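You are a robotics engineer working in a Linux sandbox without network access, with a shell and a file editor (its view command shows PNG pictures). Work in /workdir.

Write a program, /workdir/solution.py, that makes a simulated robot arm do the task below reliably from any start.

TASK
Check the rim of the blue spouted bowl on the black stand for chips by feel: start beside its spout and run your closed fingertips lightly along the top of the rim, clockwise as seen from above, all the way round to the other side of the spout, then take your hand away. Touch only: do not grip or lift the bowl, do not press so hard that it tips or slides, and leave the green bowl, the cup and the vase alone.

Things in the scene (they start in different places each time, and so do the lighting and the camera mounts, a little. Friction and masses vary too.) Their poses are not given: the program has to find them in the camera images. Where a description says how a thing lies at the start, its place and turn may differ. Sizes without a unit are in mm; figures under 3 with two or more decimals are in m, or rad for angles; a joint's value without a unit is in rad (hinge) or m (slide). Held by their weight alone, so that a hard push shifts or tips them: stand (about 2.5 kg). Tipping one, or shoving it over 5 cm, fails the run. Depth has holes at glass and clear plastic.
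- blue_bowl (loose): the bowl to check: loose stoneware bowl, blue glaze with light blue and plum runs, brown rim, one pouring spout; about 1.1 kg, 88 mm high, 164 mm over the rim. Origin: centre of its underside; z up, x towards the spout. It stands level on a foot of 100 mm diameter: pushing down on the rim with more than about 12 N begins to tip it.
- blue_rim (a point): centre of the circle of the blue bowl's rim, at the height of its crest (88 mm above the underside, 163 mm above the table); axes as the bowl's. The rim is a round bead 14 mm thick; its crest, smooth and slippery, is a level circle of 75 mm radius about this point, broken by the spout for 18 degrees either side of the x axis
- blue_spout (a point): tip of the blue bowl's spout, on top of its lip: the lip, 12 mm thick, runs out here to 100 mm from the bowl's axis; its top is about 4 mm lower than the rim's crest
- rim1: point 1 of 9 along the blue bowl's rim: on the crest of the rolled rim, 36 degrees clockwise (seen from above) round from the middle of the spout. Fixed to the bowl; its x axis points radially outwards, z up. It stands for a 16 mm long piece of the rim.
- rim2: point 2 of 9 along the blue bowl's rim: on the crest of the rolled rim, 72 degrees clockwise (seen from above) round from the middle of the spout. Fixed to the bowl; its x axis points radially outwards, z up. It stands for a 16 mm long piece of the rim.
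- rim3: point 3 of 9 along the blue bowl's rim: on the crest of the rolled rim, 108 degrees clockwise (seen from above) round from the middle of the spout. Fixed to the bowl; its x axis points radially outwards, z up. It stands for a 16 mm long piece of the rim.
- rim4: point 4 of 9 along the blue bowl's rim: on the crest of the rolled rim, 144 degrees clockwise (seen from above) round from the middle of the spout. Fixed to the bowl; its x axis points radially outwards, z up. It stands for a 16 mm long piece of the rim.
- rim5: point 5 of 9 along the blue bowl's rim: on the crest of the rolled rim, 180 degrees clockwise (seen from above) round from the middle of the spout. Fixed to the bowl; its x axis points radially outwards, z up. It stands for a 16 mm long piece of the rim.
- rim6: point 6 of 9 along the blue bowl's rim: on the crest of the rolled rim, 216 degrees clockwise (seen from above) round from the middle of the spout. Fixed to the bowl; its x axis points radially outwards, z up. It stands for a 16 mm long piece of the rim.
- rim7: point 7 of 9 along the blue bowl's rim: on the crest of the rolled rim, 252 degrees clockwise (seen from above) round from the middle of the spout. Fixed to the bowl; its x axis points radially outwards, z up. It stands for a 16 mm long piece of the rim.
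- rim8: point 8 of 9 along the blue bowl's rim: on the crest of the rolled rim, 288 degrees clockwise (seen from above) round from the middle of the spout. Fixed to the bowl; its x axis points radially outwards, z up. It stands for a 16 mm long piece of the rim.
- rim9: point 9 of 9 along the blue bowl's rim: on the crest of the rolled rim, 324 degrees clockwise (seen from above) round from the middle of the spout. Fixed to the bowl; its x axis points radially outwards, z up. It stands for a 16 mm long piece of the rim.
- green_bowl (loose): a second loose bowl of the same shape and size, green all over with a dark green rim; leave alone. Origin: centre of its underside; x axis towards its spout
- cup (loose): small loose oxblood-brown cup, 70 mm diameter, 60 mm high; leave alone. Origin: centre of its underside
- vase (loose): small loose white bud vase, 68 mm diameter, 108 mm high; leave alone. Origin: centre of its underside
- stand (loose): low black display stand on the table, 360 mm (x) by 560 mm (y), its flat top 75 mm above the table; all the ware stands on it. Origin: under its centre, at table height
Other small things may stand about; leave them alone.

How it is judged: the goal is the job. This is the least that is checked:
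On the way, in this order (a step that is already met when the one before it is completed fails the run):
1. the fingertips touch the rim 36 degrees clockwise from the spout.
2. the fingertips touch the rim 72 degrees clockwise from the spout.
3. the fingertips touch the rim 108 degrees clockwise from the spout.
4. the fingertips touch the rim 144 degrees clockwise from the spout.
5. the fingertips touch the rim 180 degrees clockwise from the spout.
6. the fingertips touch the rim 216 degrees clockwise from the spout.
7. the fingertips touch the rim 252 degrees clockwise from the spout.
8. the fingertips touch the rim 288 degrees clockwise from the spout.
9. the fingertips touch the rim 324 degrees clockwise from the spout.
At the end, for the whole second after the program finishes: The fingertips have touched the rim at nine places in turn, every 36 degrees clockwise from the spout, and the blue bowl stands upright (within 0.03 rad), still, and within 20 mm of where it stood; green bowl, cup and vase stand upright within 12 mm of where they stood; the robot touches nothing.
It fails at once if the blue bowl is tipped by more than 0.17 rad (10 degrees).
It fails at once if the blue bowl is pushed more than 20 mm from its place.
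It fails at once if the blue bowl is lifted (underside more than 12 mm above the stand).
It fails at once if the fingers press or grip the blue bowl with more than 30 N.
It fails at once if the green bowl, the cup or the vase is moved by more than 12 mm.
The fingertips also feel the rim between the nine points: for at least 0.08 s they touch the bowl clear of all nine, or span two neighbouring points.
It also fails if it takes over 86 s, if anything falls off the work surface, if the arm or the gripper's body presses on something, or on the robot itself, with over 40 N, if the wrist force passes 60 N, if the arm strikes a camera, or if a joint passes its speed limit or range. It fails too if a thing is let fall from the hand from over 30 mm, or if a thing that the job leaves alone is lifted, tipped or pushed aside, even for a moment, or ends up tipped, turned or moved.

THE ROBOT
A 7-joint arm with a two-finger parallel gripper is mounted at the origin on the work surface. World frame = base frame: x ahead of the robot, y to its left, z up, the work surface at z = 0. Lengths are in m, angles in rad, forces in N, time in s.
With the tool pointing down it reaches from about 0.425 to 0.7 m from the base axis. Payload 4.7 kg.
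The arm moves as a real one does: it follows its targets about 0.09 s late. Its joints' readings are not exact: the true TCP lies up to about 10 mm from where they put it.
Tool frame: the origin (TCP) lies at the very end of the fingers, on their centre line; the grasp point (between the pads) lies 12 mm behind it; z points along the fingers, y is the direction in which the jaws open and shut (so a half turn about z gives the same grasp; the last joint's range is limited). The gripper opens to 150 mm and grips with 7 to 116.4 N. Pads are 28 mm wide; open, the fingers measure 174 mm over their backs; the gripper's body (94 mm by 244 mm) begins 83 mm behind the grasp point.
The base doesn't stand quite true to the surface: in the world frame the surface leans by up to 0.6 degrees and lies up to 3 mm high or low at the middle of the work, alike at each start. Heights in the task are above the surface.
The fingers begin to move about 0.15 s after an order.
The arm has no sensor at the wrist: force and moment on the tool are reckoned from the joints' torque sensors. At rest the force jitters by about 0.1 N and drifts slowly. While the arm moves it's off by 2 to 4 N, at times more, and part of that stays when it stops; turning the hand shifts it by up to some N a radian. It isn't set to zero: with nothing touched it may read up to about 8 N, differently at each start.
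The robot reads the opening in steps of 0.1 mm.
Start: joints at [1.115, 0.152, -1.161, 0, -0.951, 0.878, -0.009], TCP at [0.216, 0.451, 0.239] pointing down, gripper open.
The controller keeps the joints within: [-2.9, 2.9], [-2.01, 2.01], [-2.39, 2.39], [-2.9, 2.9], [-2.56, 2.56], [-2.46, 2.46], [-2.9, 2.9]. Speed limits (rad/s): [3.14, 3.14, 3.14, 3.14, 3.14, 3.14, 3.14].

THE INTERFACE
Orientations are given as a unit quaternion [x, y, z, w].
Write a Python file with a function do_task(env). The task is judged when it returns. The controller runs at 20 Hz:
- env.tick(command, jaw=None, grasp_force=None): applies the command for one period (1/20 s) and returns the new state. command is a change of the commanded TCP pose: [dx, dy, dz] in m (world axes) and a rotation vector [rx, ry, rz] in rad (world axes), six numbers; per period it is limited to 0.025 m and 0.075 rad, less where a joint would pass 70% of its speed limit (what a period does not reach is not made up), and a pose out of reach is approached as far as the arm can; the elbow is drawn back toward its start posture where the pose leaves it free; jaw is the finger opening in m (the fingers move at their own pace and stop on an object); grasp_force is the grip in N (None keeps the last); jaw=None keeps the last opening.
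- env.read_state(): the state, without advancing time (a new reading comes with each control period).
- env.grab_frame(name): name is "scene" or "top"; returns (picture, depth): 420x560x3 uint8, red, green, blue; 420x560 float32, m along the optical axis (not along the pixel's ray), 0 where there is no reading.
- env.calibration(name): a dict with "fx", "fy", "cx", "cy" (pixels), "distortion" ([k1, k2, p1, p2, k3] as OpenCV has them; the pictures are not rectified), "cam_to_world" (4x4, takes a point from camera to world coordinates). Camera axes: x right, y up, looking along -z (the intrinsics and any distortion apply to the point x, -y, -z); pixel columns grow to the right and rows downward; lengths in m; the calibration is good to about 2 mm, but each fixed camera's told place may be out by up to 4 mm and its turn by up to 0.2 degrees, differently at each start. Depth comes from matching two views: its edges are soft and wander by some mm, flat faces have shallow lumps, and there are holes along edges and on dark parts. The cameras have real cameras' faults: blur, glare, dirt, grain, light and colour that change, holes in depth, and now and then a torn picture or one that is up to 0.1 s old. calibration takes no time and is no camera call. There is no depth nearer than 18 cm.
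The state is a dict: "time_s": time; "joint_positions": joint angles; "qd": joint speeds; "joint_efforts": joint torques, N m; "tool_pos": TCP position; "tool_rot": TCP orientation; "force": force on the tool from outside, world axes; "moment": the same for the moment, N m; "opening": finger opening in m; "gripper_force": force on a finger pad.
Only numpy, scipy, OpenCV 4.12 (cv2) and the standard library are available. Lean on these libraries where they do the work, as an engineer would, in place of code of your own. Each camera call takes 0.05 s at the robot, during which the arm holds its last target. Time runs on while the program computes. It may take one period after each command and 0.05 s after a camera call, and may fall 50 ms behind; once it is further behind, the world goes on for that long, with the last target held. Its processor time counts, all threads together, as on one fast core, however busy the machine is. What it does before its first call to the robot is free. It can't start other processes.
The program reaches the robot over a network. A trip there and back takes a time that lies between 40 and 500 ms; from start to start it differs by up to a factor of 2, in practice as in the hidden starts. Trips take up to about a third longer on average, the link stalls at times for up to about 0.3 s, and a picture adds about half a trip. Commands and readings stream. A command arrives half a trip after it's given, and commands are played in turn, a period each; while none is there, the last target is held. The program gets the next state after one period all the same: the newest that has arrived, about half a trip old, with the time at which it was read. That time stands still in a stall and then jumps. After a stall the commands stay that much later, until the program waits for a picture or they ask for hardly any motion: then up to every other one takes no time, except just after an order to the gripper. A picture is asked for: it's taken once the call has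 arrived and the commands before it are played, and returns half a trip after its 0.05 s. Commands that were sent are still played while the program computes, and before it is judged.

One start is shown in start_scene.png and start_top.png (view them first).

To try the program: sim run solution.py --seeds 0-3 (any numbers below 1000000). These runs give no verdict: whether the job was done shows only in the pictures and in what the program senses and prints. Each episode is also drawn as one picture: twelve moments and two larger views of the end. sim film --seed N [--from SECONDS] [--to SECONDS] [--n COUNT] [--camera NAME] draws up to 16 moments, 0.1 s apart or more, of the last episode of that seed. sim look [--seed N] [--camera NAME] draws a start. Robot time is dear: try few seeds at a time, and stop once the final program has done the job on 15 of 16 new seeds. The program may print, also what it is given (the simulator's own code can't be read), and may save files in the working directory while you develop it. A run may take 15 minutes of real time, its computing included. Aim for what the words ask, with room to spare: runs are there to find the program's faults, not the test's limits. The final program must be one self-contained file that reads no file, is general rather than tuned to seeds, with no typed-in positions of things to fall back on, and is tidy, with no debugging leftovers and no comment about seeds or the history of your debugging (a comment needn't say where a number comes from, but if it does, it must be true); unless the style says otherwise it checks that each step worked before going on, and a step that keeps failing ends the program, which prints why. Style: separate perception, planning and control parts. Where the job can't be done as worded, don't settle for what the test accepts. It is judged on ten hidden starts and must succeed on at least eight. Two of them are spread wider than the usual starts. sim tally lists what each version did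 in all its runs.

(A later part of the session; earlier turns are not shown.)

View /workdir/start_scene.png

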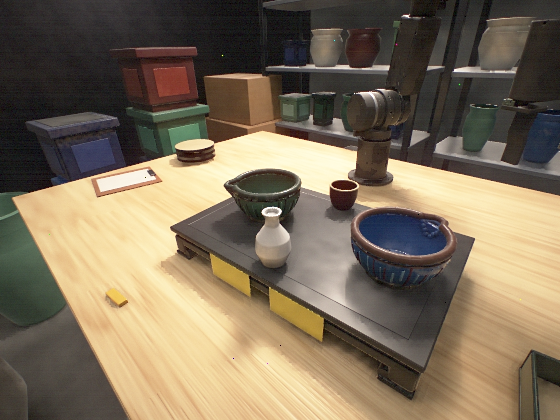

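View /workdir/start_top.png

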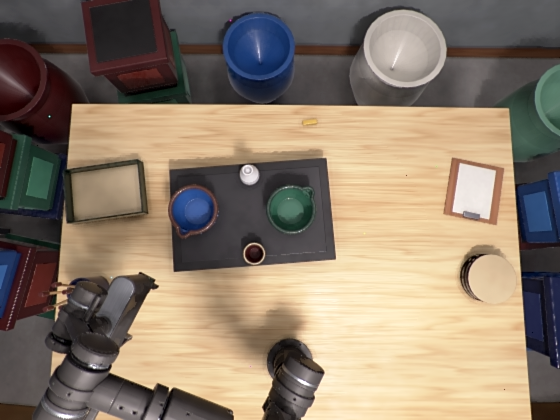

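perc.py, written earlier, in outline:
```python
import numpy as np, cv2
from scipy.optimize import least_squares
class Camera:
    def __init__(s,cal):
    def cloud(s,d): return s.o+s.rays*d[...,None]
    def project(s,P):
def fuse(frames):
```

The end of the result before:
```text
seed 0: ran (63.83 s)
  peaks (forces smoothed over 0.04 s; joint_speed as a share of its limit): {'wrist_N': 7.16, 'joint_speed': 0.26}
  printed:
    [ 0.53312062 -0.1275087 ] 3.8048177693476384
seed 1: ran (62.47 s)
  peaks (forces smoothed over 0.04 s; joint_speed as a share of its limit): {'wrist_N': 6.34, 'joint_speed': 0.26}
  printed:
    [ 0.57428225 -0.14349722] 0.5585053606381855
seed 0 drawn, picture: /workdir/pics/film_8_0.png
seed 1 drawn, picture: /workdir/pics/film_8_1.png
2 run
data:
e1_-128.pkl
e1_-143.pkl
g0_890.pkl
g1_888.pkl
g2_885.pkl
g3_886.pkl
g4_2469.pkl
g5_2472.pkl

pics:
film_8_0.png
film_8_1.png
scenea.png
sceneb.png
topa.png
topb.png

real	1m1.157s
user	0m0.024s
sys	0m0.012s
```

```bash
cd /workdir; cat > plot.py <<'E'
import numpy as np,cv2
def plot(panels,fn,W=1500,H=220,marks=None):
    ims=[]
    cols=[(0,0,220),(0,150,0),(220,0,0),(0,160,200),(200,0,200),(160,160,0),(0,0,0)]
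    for name,x,ys in panels:
        im=np.full((H,W,3),255,np.uint8); ys=np.asarray(ys,float); ys=ys.reshape(len(x),-1); x=np.asarray(x,float)
        lo,hi=np.nanmin(ys),np.nanmax(ys); hi+=1e-9
        X=lambda v:60+(v-x.min())/(x.max()-x.min())*(W-70); Y=lambda v:H-15-(v-lo)/(hi-lo)*(H-30)
        for v in np.linspace(lo,hi,5):
            cv2.line(im,(60,int(Y(v))),(W,int(Y(v))),(225,)*3); cv2.putText(im,'%.3g'%v,(0,int(Y(v))+4),0,.4,(0,0,0))
        for v in np.linspace(x.min(),x.max(),11): cv2.putText(im,'%.1f'%v,(int(X(v))-15,H-2),0,.4,(0,0,0))
        for m in (marks or []): cv2.line(im,(int(X(m)),0),(int(X(m)),H),(190,)*3)
        for k in range(ys.shape[1]):
            ok=np.isfinite(ys[:,k])
            cv2.polylines(im,[np.stack([X(x[ok]),Y(ys[ok,k])],1).astype(np.int32)],False,cols[k%7],1,cv2.LINE_AA)
        cv2.putText(im,name,(70,12),0,.5,(0,0,0)); ims.append(im)
    cv2.imwrite(fn,np.vstack(ims))
E
cat > a1.py <<'E'
import pickle,numpy as np,cv2
from plot import plot
for k,f in enumerate(['data/e1_-128.pkl','data/e1_-143.pkl']):
    D=pickle.load(open(f,'rb')); L=D['log']; t=np.arange(len(L))*.05
    g=lambda n:np.array([l[2][n] for l in L]); cmd=np.array([l[1] for l in L])
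    marks=[t[i] for i in range(1,len(L)) if L[i][0]!=L[i-1][0]]
    plot([('F',t,g('force')),('M',t,g('moment')),('pos-cmd mm',t,np.clip((g('tool_pos')-cmd)*1e3,-8,8)),('qd',t,np.clip(g('qd'),-.1,.1)),('z',t,np.clip(np.c_[cmd[:,2],g('tool_pos')[:,2]],0,.19)),('lag',t,g('time_s')-t)],f'pics/p{k}.png',marks=marks)
    rows=[]
    for s in '123':
        st=D['pics']['state'+s]
        from perc import Camera
        row=[]
        for n in('scene','top'):
            cam=Camera(D['cals'][n]); uv=cam.project(st['tool_pos'])[0]; im,de=D['pics'][n+s][0]
            z=cv2.applyColorMap(np.clip((de-np.linalg.norm((st['tool_pos']-cam.o)@cam.T[:3,2])+.1)/0.2*255,0,255).astype(np.uint8),cv2.COLORMAP_TURBO); z[de==0]=0
            for I in ((im[...,::-1].copy(),z) if n=='scene' else (im[...,::-1].copy(),)):
                x,y=uv.round().astype(int); cr=cv2.resize(I[y-60:y+30,x-45:x+45],None,fx=5,fy=5,interpolation=cv2.INTER_NEAREST); cv2.circle(cr,(int((uv[0]-x+45.5)*5),int((uv[1]-y+60.5)*5)),2,(0,0,255),-1); row.append(cr)
        rows.append(np.hstack(row))
    cv2.imwrite(f'pics/h{k}.png',np.vstack(rows))
E
python3 a1.py
```

View /workdir/pics/p0.png

View /workdir/pics/p1.png

View /workdir/pics/h0.png

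View /workdir/pics/film_8_0.png

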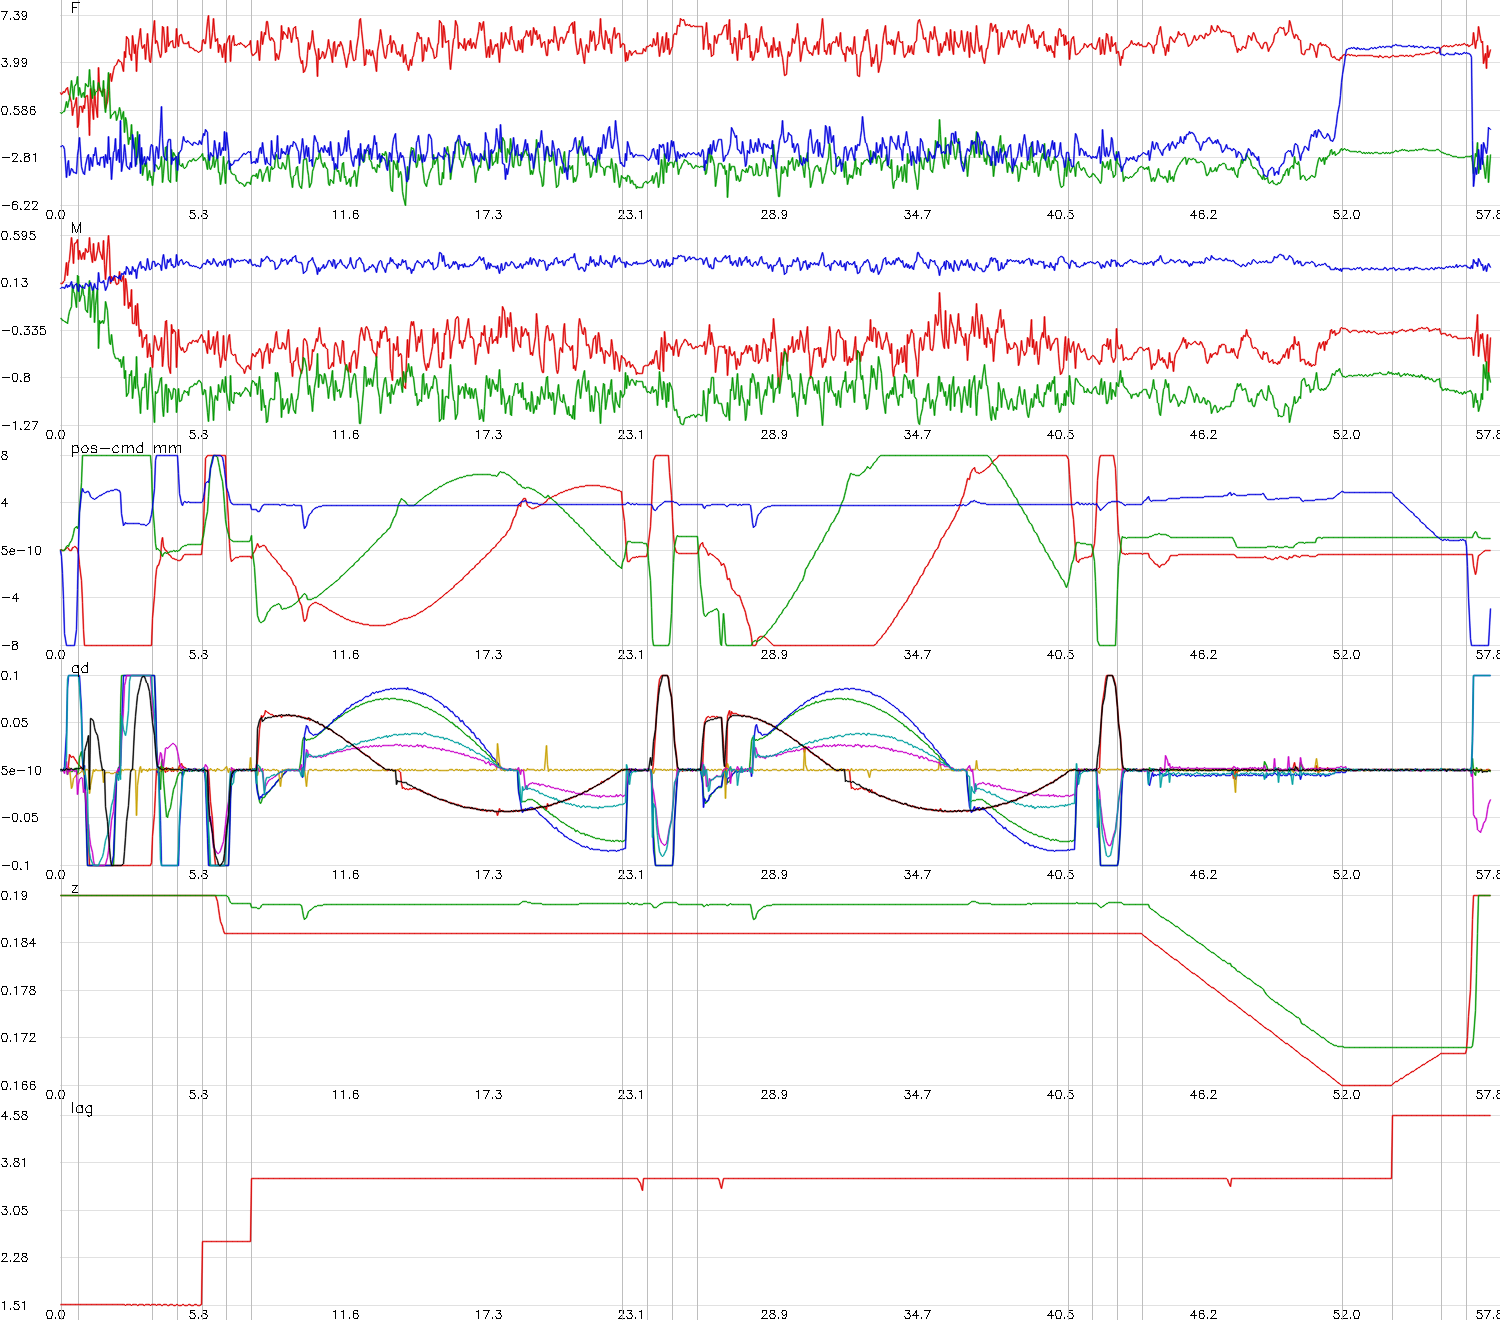

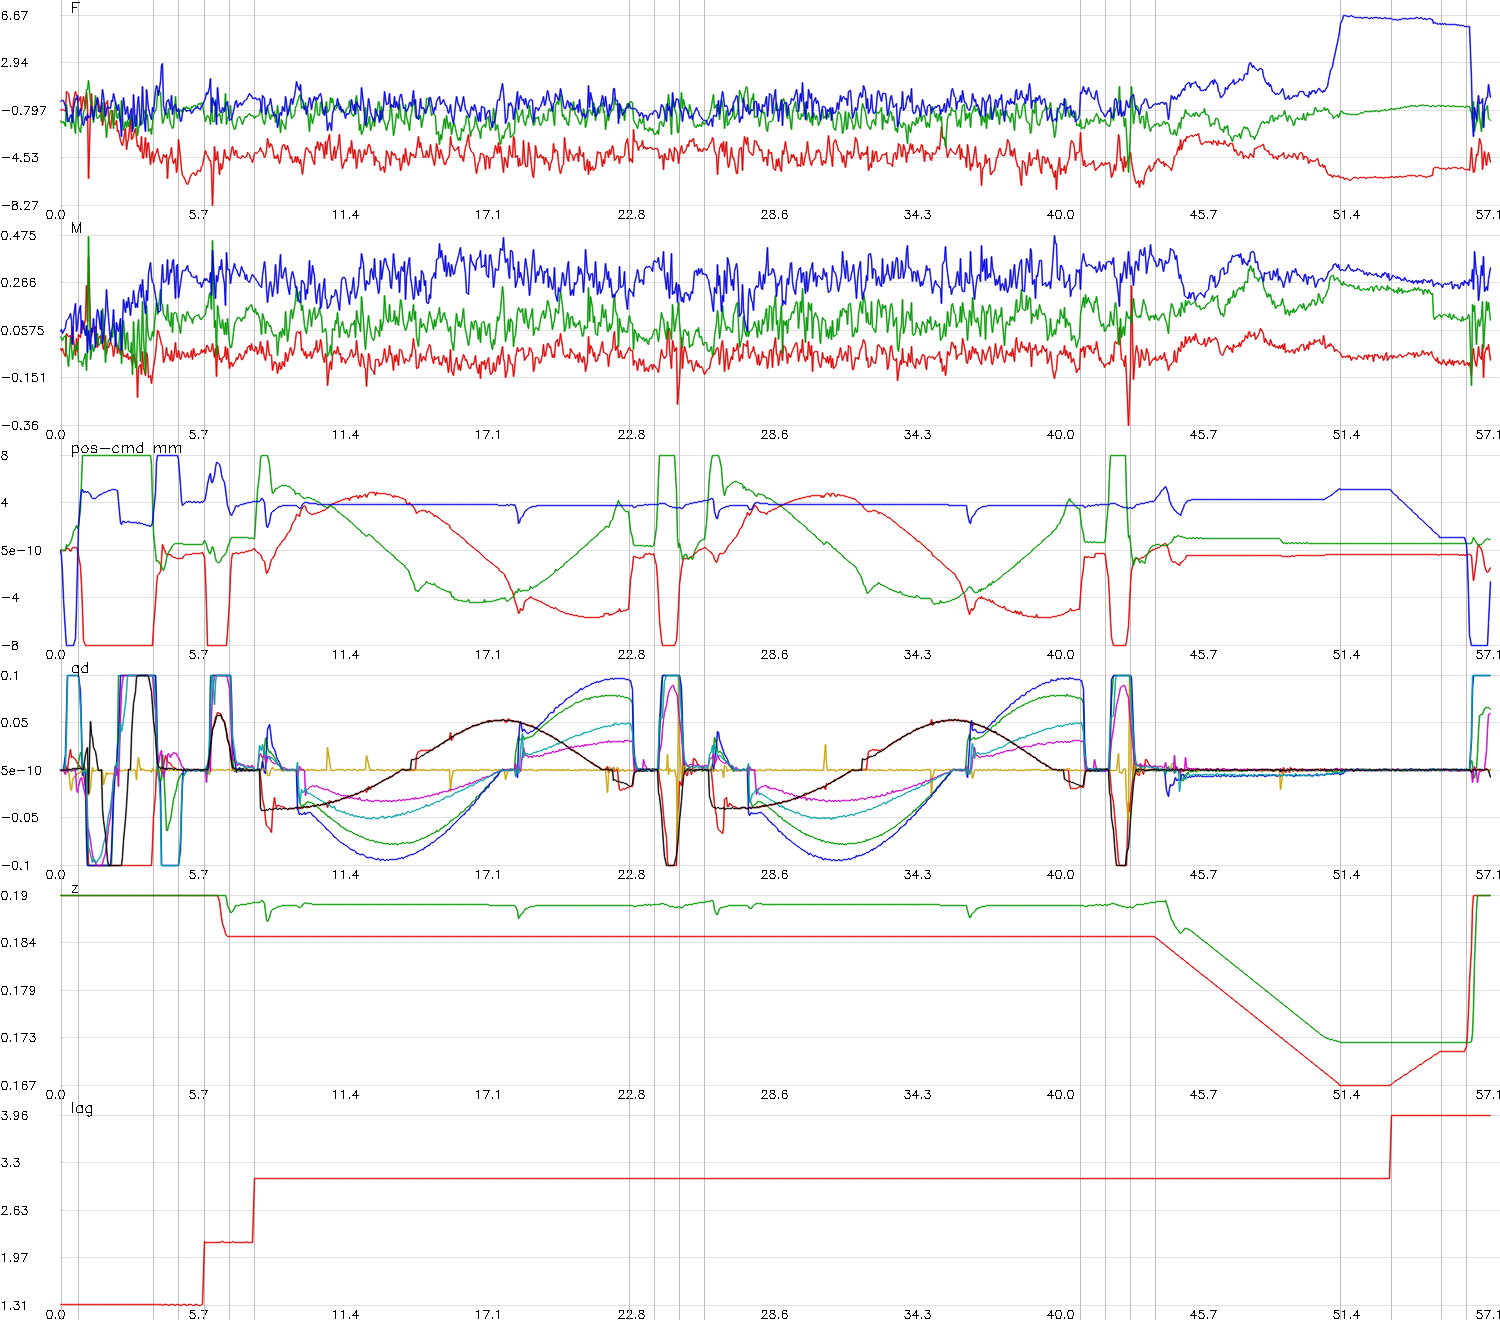

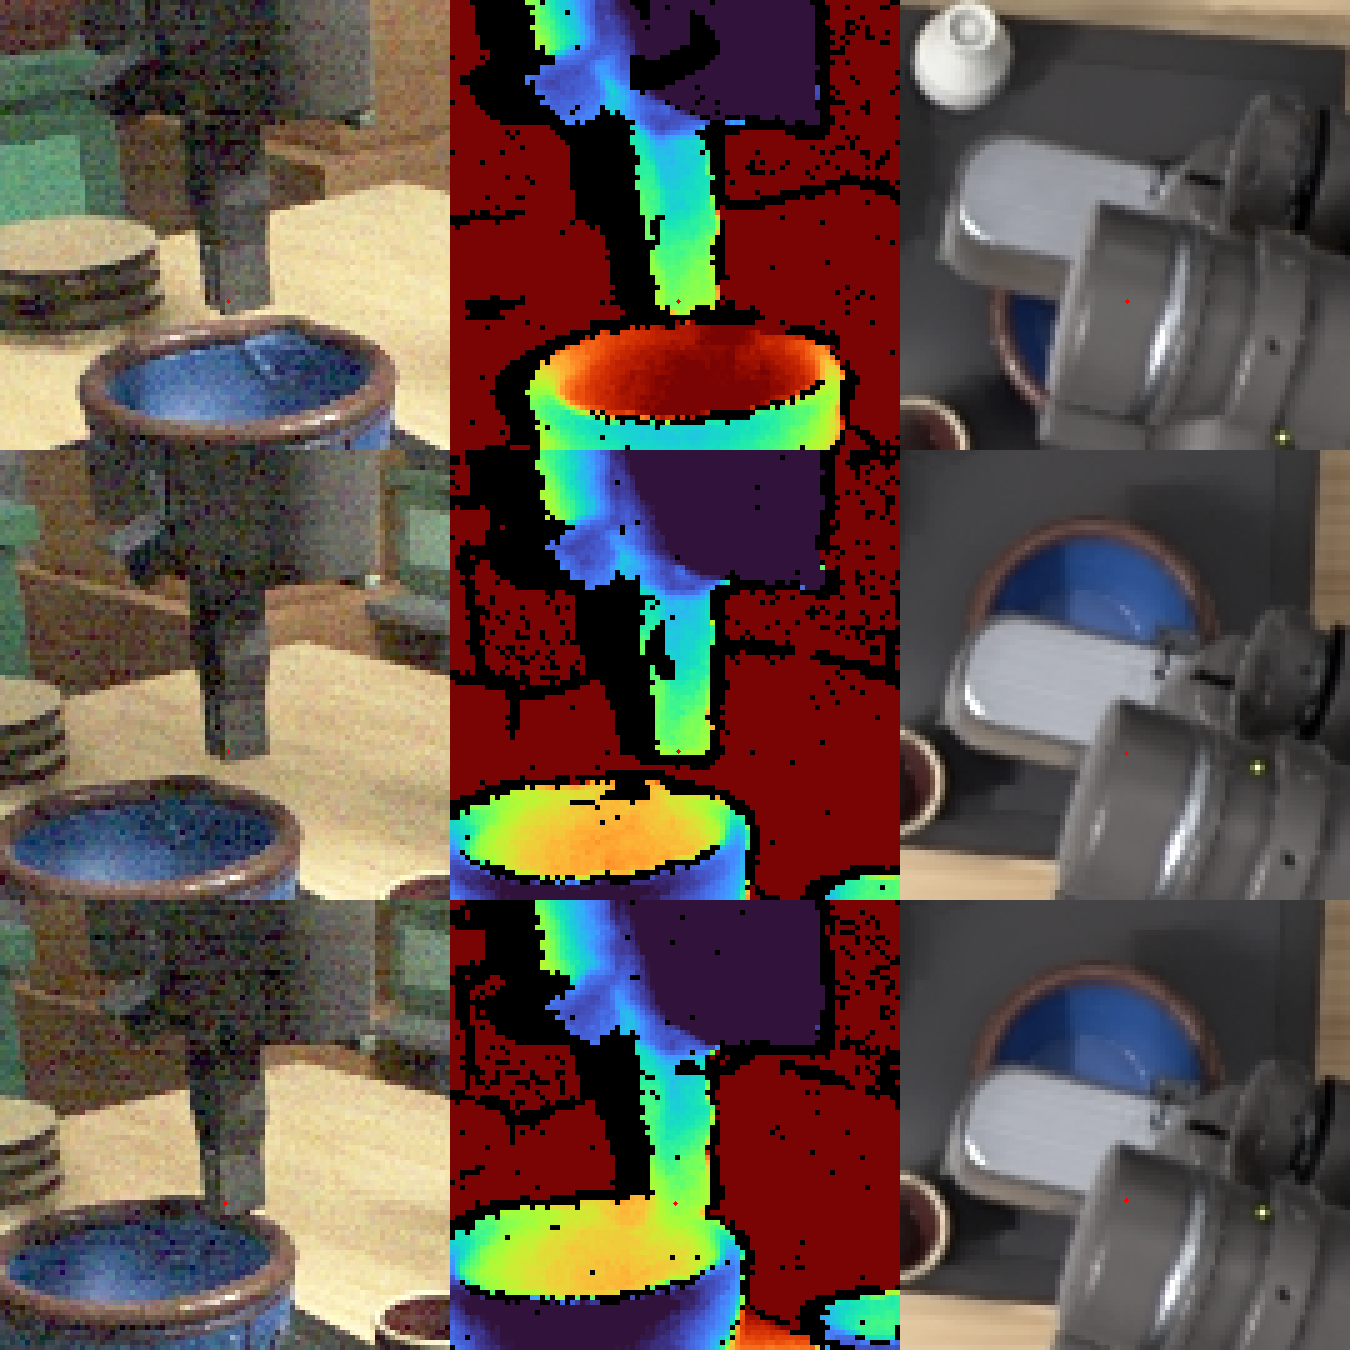

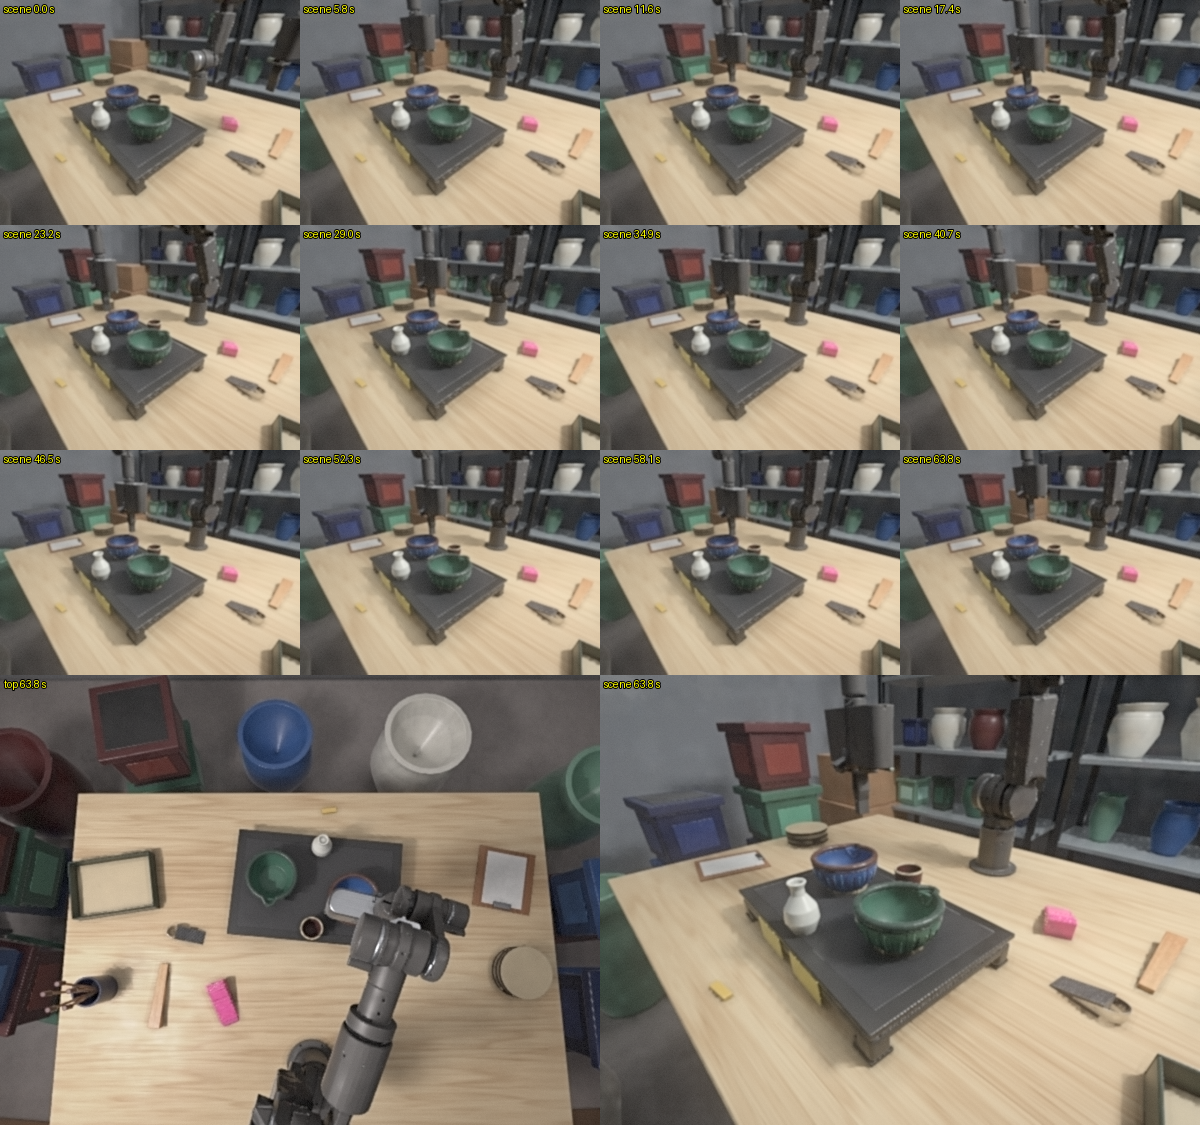

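```bash
cd /workdir; cat > a2.py <<'E'
import pickle,numpy as np,cv2
from plot import plot
from scipy.spatial.transform import Rotation as Rot
np.set_printoptions(precision=4,suppress=True,linewidth=200)
D=pickle.load(open('data/e1_-128.pkl','rb')); L=D['log']; t=np.arange(len(L))*.05
g=lambda n:np.array([l[2][n] for l in L]); cmd=np.array([l[1] for l in L])
q=g('joint_positions');p=g('tool_pos');tau=g('joint_efforts');qd=g('qd')
m=(t>7)&(t<23.5)
rv=(Rot.from_quat(g('tool_rot'))*Rot.from_quat(g('tool_rot')[300]).inv()).as_rotvec()
plot([('z',t[m],p[m,2]*1e3),('qd',t[m],qd[m]),('tau',t[m],tau[m]-tau[m].mean(0)),('rv',t[m],rv[m]*1e3),('F',t[m],g('force')[m]-g('force')[m].mean(0))],'pics/z.png')
for i in range(170,215): print('%.2f'%t[i],(p[i]*1e3).round(2),qd[i].round(3),tau[i].round(1))
print(q[[150,200,300,380]])
for i in range(1025,1050): print('%.2f'%t[i],(cmd[i,2]*1e3).round(2),(p[i]*1e3).round(2),qd[i].round(3),g('force')[i].round(1))
for i in range(1120,1140): print('%.2f'%t[i],(cmd[i,2]*1e3).round(2),(p[i]*1e3).round(2),qd[i].round(3),g('force')[i].round(1))
for i in range(0,20): print('%.2f'%t[i],(cmd[i,2]*1e3).round(2),(p[i]*1e3).round(2),qd[i].round(3),g('force')[i].round(1))
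E
python3 a2.py
```

View /workdir/pics/z.png

```text
8.50 [ 457.94 -127.96  188.81] [ 0.058 -0.021 -0.02  -0.    -0.01  -0.007  0.055] [  4.8 -41.5  14.4  -2.1  -2.1   0.9   0.5]
8.55 [ 457.91 -126.5   188.81] [ 0.058 -0.019 -0.019 -0.    -0.009 -0.006  0.055] [  4.7 -40.6  13.5  -2.3  -2.3   1.    0.5]
8.60 [ 457.91 -125.07  188.81] [ 0.058 -0.018 -0.017  0.    -0.009 -0.006  0.057] [  4.8 -41.   14.   -2.4  -2.2   0.9   0.5]
8.65 [ 457.93 -123.66  188.81] [ 0.057 -0.016 -0.016  0.001 -0.007 -0.005  0.056] [  4.7 -41.2  14.3  -2.7  -2.1   0.9   0.5]
8.70 [ 457.97 -122.27  188.8 ] [ 0.056 -0.015 -0.015 -0.    -0.007 -0.006  0.057] [  4.8 -40.9  14.6  -3.   -1.5   0.4   0.5]
8.75 [ 458.05 -120.9   188.8 ] [ 0.057 -0.013 -0.012  0.001 -0.005 -0.005  0.057] [  4.6 -40.9  14.3  -3.3  -1.7   0.5   0.4]
8.80 [ 458.14 -119.53  188.8 ] [ 0.056 -0.012 -0.012 -0.    -0.005 -0.004  0.056] [  4.7 -40.2  13.9  -3.3  -1.7   0.4   0.4]
8.85 [ 458.27 -118.17  188.79] [ 0.057 -0.01  -0.011 -0.    -0.004 -0.004  0.057] [  5.1 -41.   14.6  -3.3  -1.6   0.5   0.4]
8.90 [ 458.37 -116.99  188.79] [ 0.057 -0.009 -0.009 -0.017 -0.002 -0.002  0.057] [  4.6 -41.   14.3  -2.7  -1.9   0.8   0.5]
8.95 [ 458.46 -115.96  188.8 ] [ 0.056 -0.007 -0.008 -0.008 -0.002 -0.002  0.058] [  4.9 -40.6  13.4  -2.8  -2.6   1.2   0.5]
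9.00 [ 458.66 -114.67  188.8 ] [ 0.058 -0.006 -0.006  0.001 -0.002 -0.001  0.057] [  4.7 -40.8  14.   -2.8  -2.1   0.9   0.5]
9.05 [ 458.88 -113.33  188.79] [ 0.057 -0.004 -0.005 -0.    -0.001 -0.001  0.057] [  4.6 -40.7  13.7  -2.9  -2.4   1.1   0.5]
9.10 [ 459.13 -112.    188.79] [ 0.058 -0.003 -0.003  0.    -0.001 -0.001  0.057] [  4.9 -40.9  14.   -2.8  -2.3   1.    0.5]
9.15 [ 459.4  -110.67  188.79] [ 0.057 -0.001 -0.002  0.    -0.001  0.     0.058] [  4.8 -40.6  13.8  -2.9  -2.2   0.9   0.5]
9.20 [ 459.71 -109.35  188.79] [ 0.058  0.     0.     0.     0.    -0.     0.057] [  4.4 -40.5  13.8  -3.2  -2.1   0.9   0.5]
9.25 [ 460.02 -108.04  188.78] [ 0.057  0.    -0.     0.     0.     0.001  0.058] [  4.4 -40.2  14.   -3.2  -2.3   1.1   0.6]
9.30 [ 460.33 -106.71  188.79] [ 0.057 -0.    -0.     0.     0.001 -0.     0.058] [  5.1 -39.   14.1  -2.6  -2.3   1.2   0.5]
9.35 [ 460.63 -105.4   188.79] [ 0.057  0.    -0.     0.    -0.     0.     0.057] [  5.2 -37.8  14.9  -2.5  -1.9   1.    0.5]
9.40 [ 460.93 -104.08  188.78] [0.057 0.001 0.    0.    0.001 0.    0.058] [  5.5 -36.3  15.6  -2.4  -1.9   1.3   0.5]
9.45 [ 461.23 -102.76  188.79] [ 0.057 -0.001 -0.     0.    -0.     0.     0.057] [  5.1 -34.1  16.3  -2.7  -1.9   1.5   0.5]
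9.50 [ 461.52 -101.45  188.79] [ 0.057 -0.    -0.    -0.001  0.001  0.     0.057] [  5.  -31.6  17.5  -2.7  -1.7   1.7   0.6]
9.55 [ 461.81 -100.13  188.79] [ 0.056  0.    -0.     0.     0.     0.     0.057] [  5.  -28.7  19.4  -3.   -1.1   1.5   0.5]
9.60 [462.09 -98.82 188.79] [ 0.056 -0.001 -0.    -0.    -0.     0.     0.057] [  4.9 -25.   21.3  -3.   -0.7   1.7   0.5]
9.65 [462.36 -97.52 188.79] [ 0.057  0.    -0.    -0.    -0.    -0.001  0.057] [  5.4 -20.7  23.6  -2.7  -0.2   1.9   0.5]
9.70 [462.64 -96.21 188.79] [ 0.056  0.001 -0.     0.    -0.    -0.     0.056] [  5.7 -16.1  26.7  -2.6   0.7   1.9   0.5]
9.75 [462.94 -94.93 188.71] [ 0.057  0.016  0.002  0.     0.005 -0.007  0.056] [  5.9 -16.1  29.5  -2.4   1.3   2.1   0.5]
9.80 [463.12 -93.62 188.05] [ 0.055  0.03  -0.007  0.    -0.005  0.002  0.056] [  5.6 -16.4  32.3  -2.6   1.9   2.3   0.5]
9.85 [463.23 -92.31 187.21] [ 0.056  0.035  0.004  0.001  0.002 -0.006  0.055] [  5.  -17.2  35.5  -3.3   3.    2.3   0.4]
9.90 [463.73 -91.09 186.83] [ 0.055  0.034  0.036  0.    -0.001  0.005  0.054] [  5.  -17.8  35.6  -3.4   3.8   2.4   0.4]
9.95 [464.66 -90.13 187.08] [ 0.055  0.031  0.047 -0.017  0.021  0.018  0.055] [  4.6 -17.1  34.4  -2.6   3.1   2.6   0.4]
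10.00 [465.9  -89.35 187.5 ] [ 0.053  0.032  0.046 -0.005  0.02   0.014  0.054] [  5.4 -17.5  34.2  -2.4   2.7   2.9   0.4]
10.05 [467.04 -88.28 187.82] [ 0.055  0.032  0.043 -0.     0.015  0.016  0.054] [  5.4 -17.2  33.6  -2.2   2.3   3.1   0.5]
10.10 [468.01 -87.17 188.03] [0.053 0.032 0.039 0.    0.014 0.017 0.054] [  5.8 -17.8  34.3  -1.8   2.5   3.    0.5]
10.15 [468.95 -86.07 188.19] [0.053 0.033 0.038 0.    0.015 0.015 0.053] [  5.6 -17.8  34.   -1.9   2.3   3.2   0.5]
10.20 [469.87 -84.96 188.32] [ 0.052  0.033  0.038 -0.001  0.014  0.014  0.052] [  5.1 -18.1  34.   -2.2   2.1   3.4   0.5]
10.25 [470.78 -83.87 188.43] [ 0.052  0.034  0.037 -0.     0.014  0.013  0.052] [  5.1 -17.4  33.6  -2.1   2.3   3.1   0.5]
10.30 [471.66 -82.78 188.5 ] [0.051 0.034 0.037 0.    0.014 0.014 0.051] [  5.  -17.1  33.5  -2.    2.5   3.    0.5]
10.35 [472.54 -81.71 188.56] [0.05  0.035 0.037 0.    0.013 0.014 0.05 ] [  5.  -17.4  33.9  -2.1   2.8   2.7   0.4]
10.40 [473.42 -80.64 188.61] [ 0.05   0.036  0.038 -0.     0.014  0.014  0.051] [  5.2 -17.5  34.5  -1.9   3.4   2.3   0.4]
10.45 [474.31 -79.59 188.65] [ 0.049  0.037  0.038 -0.     0.014  0.015  0.049] [  4.9 -17.9  34.   -2.1   2.6   2.9   0.5]
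10.50 [475.2  -78.55 188.67] [ 0.048  0.038  0.039 -0.     0.014  0.015  0.048] [  4.8 -18.   34.5  -2.1   3.    2.7   0.4]
10.55 [476.11 -77.53 188.7 ] [ 0.047  0.04   0.041 -0.     0.014  0.015  0.048] [  5.2 -17.8  34.2  -1.7   2.8   2.8   0.4]
10.60 [477.02 -76.51 188.71] [ 0.047  0.041  0.041 -0.     0.014  0.015  0.047] [  5.1 -18.   34.1  -1.7   2.7   2.8   0.4]
10.65 [477.95 -75.52 188.72] [0.046 0.041 0.043 0.    0.014 0.016 0.047] [  5.3 -18.1  34.3  -1.6   2.7   2.8   0.5]
10.70 [478.9  -74.54 188.73] [0.045 0.043 0.044 0.    0.015 0.016 0.045] [  5.1 -18.   34.2  -1.6   2.9   2.7   0.5]
[[-0.3065  0.0881 -1.3414 -0.0041 -0.9474  0.7575 -0.0765]
 [-0.1942  0.074  -1.3586 -0.0053 -0.9522  0.7526  0.0358]
 [-0.1263  0.3868 -1.01   -0.0053 -0.8415  0.8969  0.1033]
 [-0.2835  0.4738 -0.903  -0.0042 -0.8042  0.9526 -0.0537]]
51.25 166.88 [ 459.37 -142.05  171.18] [ 0.002 -0.    -0.006  0.001  0.001 -0.004  0.   ] [ 5.1 -2.8 -1.1]
51.30 166.76 [ 459.36 -142.07  171.07] [-0.002 -0.    -0.005 -0.001  0.002 -0.003  0.   ] [ 5.  -2.7 -1.3]
51.35 166.64 [ 459.37 -142.07  170.96] [ 0.002  0.    -0.005  0.001  0.002 -0.003 -0.001] [ 4.7 -2.3 -1.6]
51.40 166.52 [ 459.37 -142.06  170.85] [-0.001  0.001 -0.005 -0.001  0.001 -0.004  0.   ] [ 4.4 -2.3 -1.6]
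51.45 166.4 [ 459.37 -142.07  170.75] [ 0.001 -0.    -0.004 -0.     0.002 -0.003 -0.   ] [ 4.3 -2.6 -1.7]
51.50 166.28 [ 459.38 -142.07  170.69] [-0.002 -0.001 -0.003  0.     0.001 -0.004 -0.   ] [ 4.4 -2.4 -1.4]
51.55 166.16 [ 459.39 -142.08  170.63] [ 0.     0.    -0.003 -0.001  0.002 -0.001  0.   ] [ 4.3 -2.7 -0.8]
51.60 166.04 [ 459.39 -142.09  170.6 ] [ 0.    -0.001 -0.002  0.     0.002  0.     0.001] [ 4.2 -2.6 -0.4]
51.65 165.92 [ 459.39 -142.08  170.57] [-0.001 -0.001 -0.003 -0.001  0.003  0.001 -0.   ] [ 4.2 -2.6  0.3]
51.70 165.8 [ 459.39 -142.08  170.54] [-0.    -0.001 -0.003  0.     0.002  0.001 -0.   ] [ 4.1 -2.4  1. ]
51.75 165.68 [ 459.39 -142.08  170.52] [-0.    -0.001 -0.002 -0.001  0.003  0.001 -0.001] [ 4.4 -2.3  1.6]
51.80 165.56 [ 459.38 -142.08  170.49] [-0.    -0.    -0.002  0.     0.003  0.001  0.   ] [ 4.3 -2.2  2.5]
51.85 165.56 [ 459.38 -142.08  170.46] [-0.    -0.001 -0.002 -0.     0.003  0.001  0.001] [ 4.5 -2.3  3.1]
51.90 165.56 [ 459.37 -142.08  170.43] [-0.    -0.001 -0.002 -0.001  0.003  0.001 -0.001] [ 4.6 -2.2  4. ]
51.95 165.56 [ 459.37 -142.09  170.41] [-0.    -0.001 -0.002 -0.     0.003  0.002 -0.001] [ 4.5 -2.3  4.6]
52.00 165.56 [ 459.37 -142.08  170.4 ] [-0.    -0.    -0.001  0.     0.002  0.002 -0.   ] [ 4.5 -2.3  4.9]
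52.05 165.56 [ 459.37 -142.08  170.4 ] [-0.001 -0.     0.     0.001  0.001  0.     0.   ] [ 4.5 -2.2  4.9]
52.10 165.56 [ 459.37 -142.08  170.4 ] [ 0.    -0.     0.    -0.     0.001  0.001 -0.   ] [ 4.6 -2.3  5. ]
52.15 165.56 [ 459.37 -142.08  170.4 ] [-0. -0. -0.  0.  0. -0.  0.] [ 4.5 -2.4  5. ]
52.20 165.56 [ 459.37 -142.08  170.4 ] [ 0.    -0.    -0.    -0.     0.001 -0.     0.   ] [ 4.6 -2.4  5.1]
52.25 165.56 [ 459.37 -142.08  170.4 ] [-0.001  0.    -0.     0.     0.001  0.001 -0.   ] [ 4.5 -2.4  5. ]
52.30 165.56 [ 459.37 -142.08  170.4 ] [-0.     0.    -0.     0.    -0.     0.    -0.001] [ 4.5 -2.4  5. ]
52.35 165.56 [ 459.37 -142.08  170.4 ] [-0. -0.  0. -0. -0.  0. -0.] [ 4.5 -2.4  5. ]
52.40 165.56 [ 459.37 -142.09  170.4 ] [ 0.001  0.    -0.    -0.    -0.     0.    -0.   ] [ 4.4 -2.4  4.9]
52.45 165.56 [ 459.37 -142.08  170.4 ] [ 0.     0.001  0.     0.    -0.001  0.    -0.   ] [ 4.5 -2.4  5. ]
56.00 169.56 [ 459.36 -142.08  170.4 ] [ 0.     0.     0.     0.    -0.     0.001  0.   ] [ 5.1 -2.5  4.6]
56.05 169.56 [ 459.35 -142.08  170.4 ] [ 0.001 -0.    -0.     0.    -0.    -0.    -0.001] [ 5.2 -2.6  4.6]
56.10 169.56 [ 459.36 -142.08  170.4 ] [ 0.001  0.001 -0.     0.    -0.    -0.     0.   ] [ 5.1 -2.6  4.6]
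56.15 169.56 [ 459.35 -142.08  170.4 ] [-0.  0.  0.  0.  0.  0.  0.] [ 5.2 -2.6  4.6]
56.20 169.56 [ 459.35 -142.08  170.4 ] [-0.  0.  0. -0.  0.  0.  0.] [ 5.2 -2.7  4.6]
56.25 169.56 [ 459.35 -142.08  170.4 ] [ 0.001 -0.     0.001 -0.     0.     0.    -0.   ] [ 5.2 -2.7  4.6]
56.30 169.56 [ 459.35 -142.08  170.4 ] [ 0.     0.001 -0.    -0.     0.    -0.     0.   ] [ 5.1 -2.7  4.6]
56.35 169.56 [ 459.35 -142.08  170.4 ] [-0.     0.    -0.     0.    -0.    -0.001 -0.001] [ 5.2 -2.7  4.6]
56.40 169.56 [ 459.35 -142.08  170.4 ] [-0. -0.  0.  0. -0.  0. -0.] [ 5.3 -2.7  4.7]
56.45 169.56 [ 459.35 -142.08  170.4 ] [ 0.  0.  0.  0. -0. -0. -0.] [ 5.3 -2.8  4.6]
56.50 169.56 [ 459.35 -142.08  170.4 ] [ 0.     0.001  0.    -0.    -0.    -0.    -0.   ] [ 5.2 -2.8  4.6]
56.55 169.56 [ 459.35 -142.08  170.4 ] [-0.001  0.001  0.    -0.001  0.    -0.001 -0.   ] [ 5.3 -2.8  4.6]
56.60 169.56 [ 459.36 -142.08  170.4 ] [-0.    -0.    -0.    -0.001 -0.    -0.001 -0.   ] [ 5.2 -2.8  4.6]
56.65 169.56 [ 459.35 -142.08  170.4 ] [-0. -0. -0.  0. -0.  0.  0.] [ 5.3 -2.8  4.6]
56.70 169.56 [ 459.36 -142.08  170.4 ] [-0.     0.    -0.     0.     0.     0.001  0.   ] [ 5.3 -2.8  4.6]
56.75 169.56 [ 459.35 -142.08  170.4 ] [-0.    -0.    -0.     0.     0.001  0.    -0.   ] [ 5.3 -2.8  4.7]
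56.80 169.56 [ 459.36 -142.08  170.4 ] [ 0.     0.    -0.     0.    -0.001  0.    -0.   ] [ 5.3 -2.8  4.7]
56.85 170.14 [ 459.35 -142.08  170.4 ] [-0.  0.  0.  0. -0.  0.  0.] [ 5.2 -2.8  4.7]
56.90 171.8 [ 459.35 -142.08  170.4 ] [-0.     0.     0.     0.     0.     0.001  0.001] [ 5.3 -2.7  4.6]
56.95 174.42 [ 459.36 -142.08  170.4 ] [ 0.    -0.001 -0.001 -0.    -0.     0.001 -0.   ] [ 5.2 -2.8  4.6]
0.00 234.73 [216.51 450.14 234.73] [-0.     0.001 -0.    -0.    -0.    -0.     0.   ] [ 1.8  0.4 -2. ]
0.05 235.24 [216.5  450.14 234.73] [-0.     0.    -0.001 -0.001 -0.001 -0.     0.   ] [ 1.7  0.4 -2. ]
0.10 236.68 [216.5  450.14 234.73] [-0.     0.    -0.001 -0.001  0.    -0.    -0.001] [ 1.8  0.4 -2. ]
0.15 238.9 [216.5  450.14 234.73] [-0.001 -0.    -0.    -0.    -0.     0.001  0.   ] [ 1.9  0.5 -2. ]
0.20 241.72 [216.51 450.14 234.73] [ 0.001  0.002  0.004  0.    -0.004 -0.    -0.   ] [ 1.9  0.5 -2.2]
0.25 245.01 [216.64 450.42 235.11] [0.    0.002 0.039 0.    0.009 0.014 0.001] [ 2.2  1.2 -4.2]
0.30 248.61 [216.7  450.53 236.58] [-0.    -0.005  0.086  0.001 -0.004  0.095  0.001] [ 2.2  0.8 -3.4]
0.35 252.37 [216.64 450.43 239.04] [ 0.005  0.001  0.126 -0.002  0.002  0.112  0.   ] [ 1.8  1.1 -3. ]
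0.40 256.12 [216.43 450.7  242.16] [ 0.016 -0.001  0.153  0.003 -0.002  0.135  0.   ] [ 1.6  1.4 -4.1]
0.45 259.72 [216.44 450.91 245.92] [ 0.013 -0.001  0.179 -0.019  0.001  0.149  0.002] [ 1.1  2.7 -3.6]
0.50 263.01 [216.69 451.17 250.14] [ 0.014 -0.001  0.194 -0.016 -0.     0.156  0.001] [ 0.2  2.1 -3.7]
0.55 265.84 [216.73 451.51 254.58] [ 0.014 -0.     0.2   -0.009 -0.001  0.161  0.001] [ 0.7  1.3 -3.9]
0.60 268.05 [216.77 451.92 258.91] [ 0.012  0.001  0.186 -0.008 -0.002  0.148  0.001] [ 0.8  2.3 -3.9]
0.65 269.49 [216.73 452.13 262.83] [ 0.009  0.002  0.175 -0.005 -0.     0.147  0.001] [ 1.5  2.5 -4. ]
0.70 270.0 [216.54 451.98 266.7 ] [ 0.007 -0.004  0.174 -0.005 -0.025  0.143  0.002] [-0.6  3.  -2.7]
0.75 270.0 [216.36 451.76 270.34] [ 0.006 -0.001  0.151 -0.004 -0.016  0.115  0.002] [-0.4  1.6 -2.1]
0.80 270.0 [216.29 451.71 273.17] [ 0.004  0.013  0.117 -0.003 -0.01   0.087  0.001] [ 0.8  2.2 -1.4]
0.85 270.0 [216.25 451.68 274.72] [ 0.002  0.019  0.064 -0.002 -0.008  0.053  0.002] [ 0.9  1.5 -3.4]
0.90 270.0 [216.14 451.48 275.15] [-0.001  0.011  0.013 -0.001 -0.009  0.019  0.001] [ 0.4  1.7 -3.8]
0.95 270.0 [216.   451.03 274.92] [ 0.     0.003 -0.003 -0.002 -0.024  0.004  0.   ] [ 0.9  1.8 -3.9]
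```

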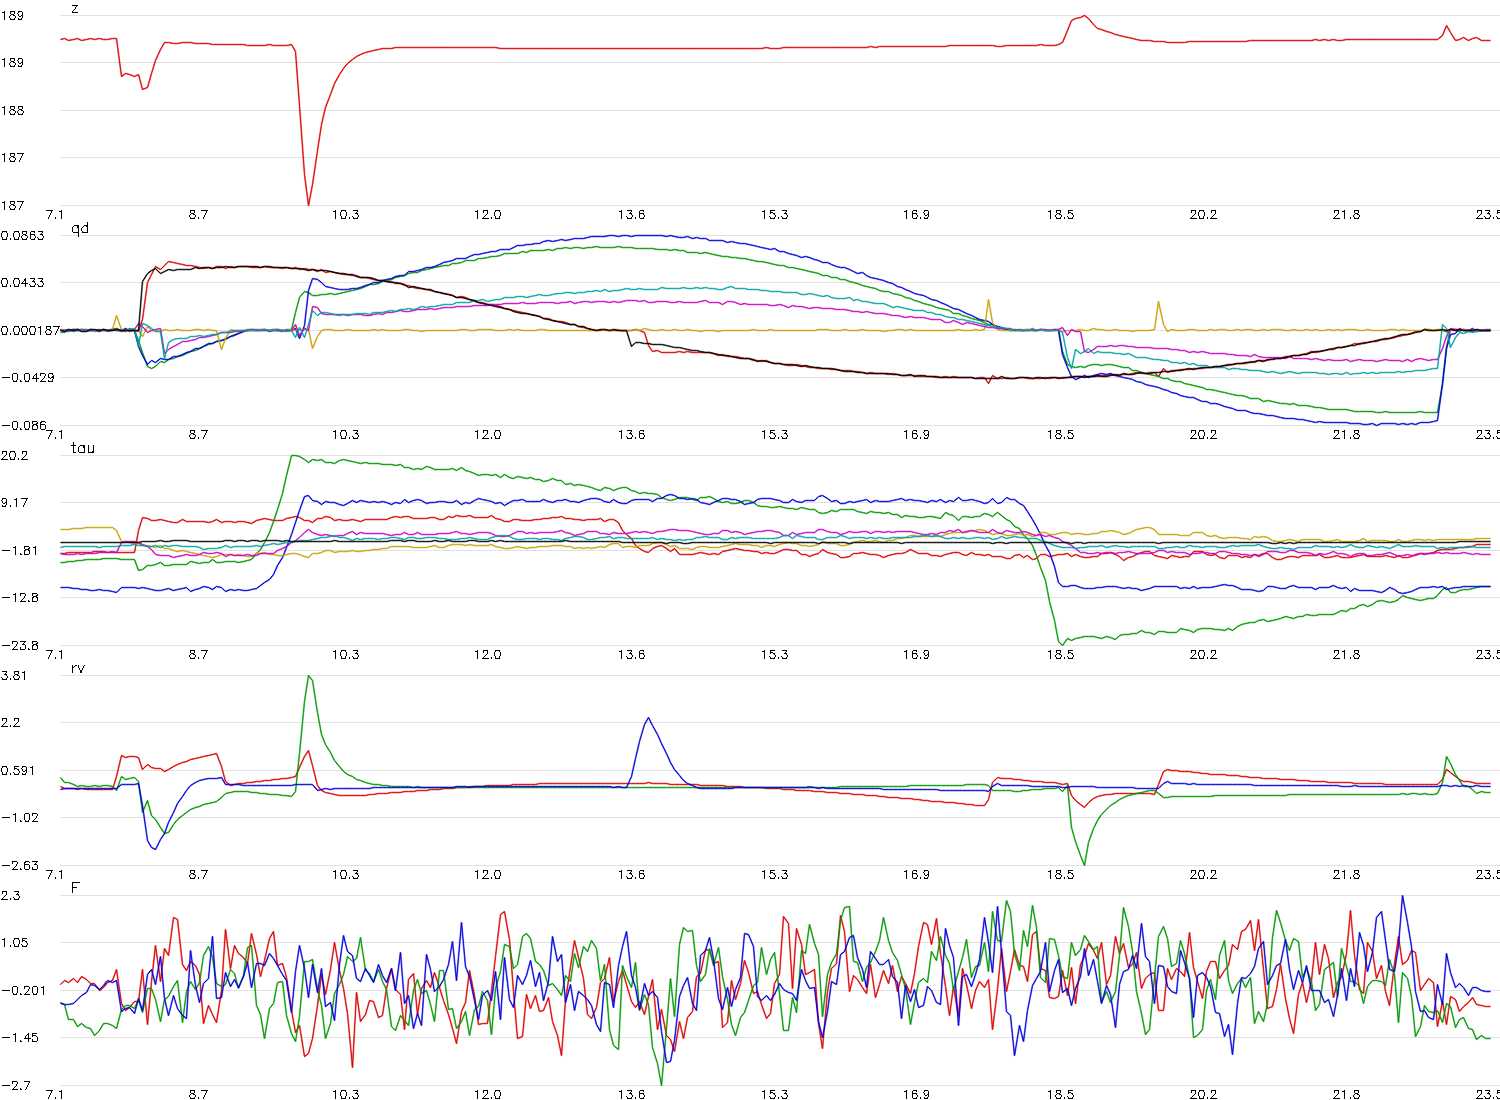

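```bash
cd /workdir; cat > a3.py <<'E'
import pickle,numpy as np,cv2
from plot import plot
P=[]
for f in ['data/e1_-128.pkl','data/e1_-143.pkl']:
    D=pickle.load(open(f,'rb')); L=D['log']; t=np.arange(len(L))*.05
    g=lambda n:np.array([l[2][n] for l in L]); cmd=np.array([l[1] for l in L])
    q=g('joint_positions');p=g('tool_pos');tau=g('joint_efforts');qd=g('qd')
    m=(t>42)&(t<57.3)
    P+=[('z err',t[m],np.clip((p-cmd)[m,2]*1e3,0,6)),('tau',t[m],tau[m]-tau[m].mean(0)),('q',t[m],np.clip(q[m]-q[1060],-.01,.01)*1e3)]
plot(P,'pics/z.png')
E
python3 a3.py
```

View /workdir/pics/z.png

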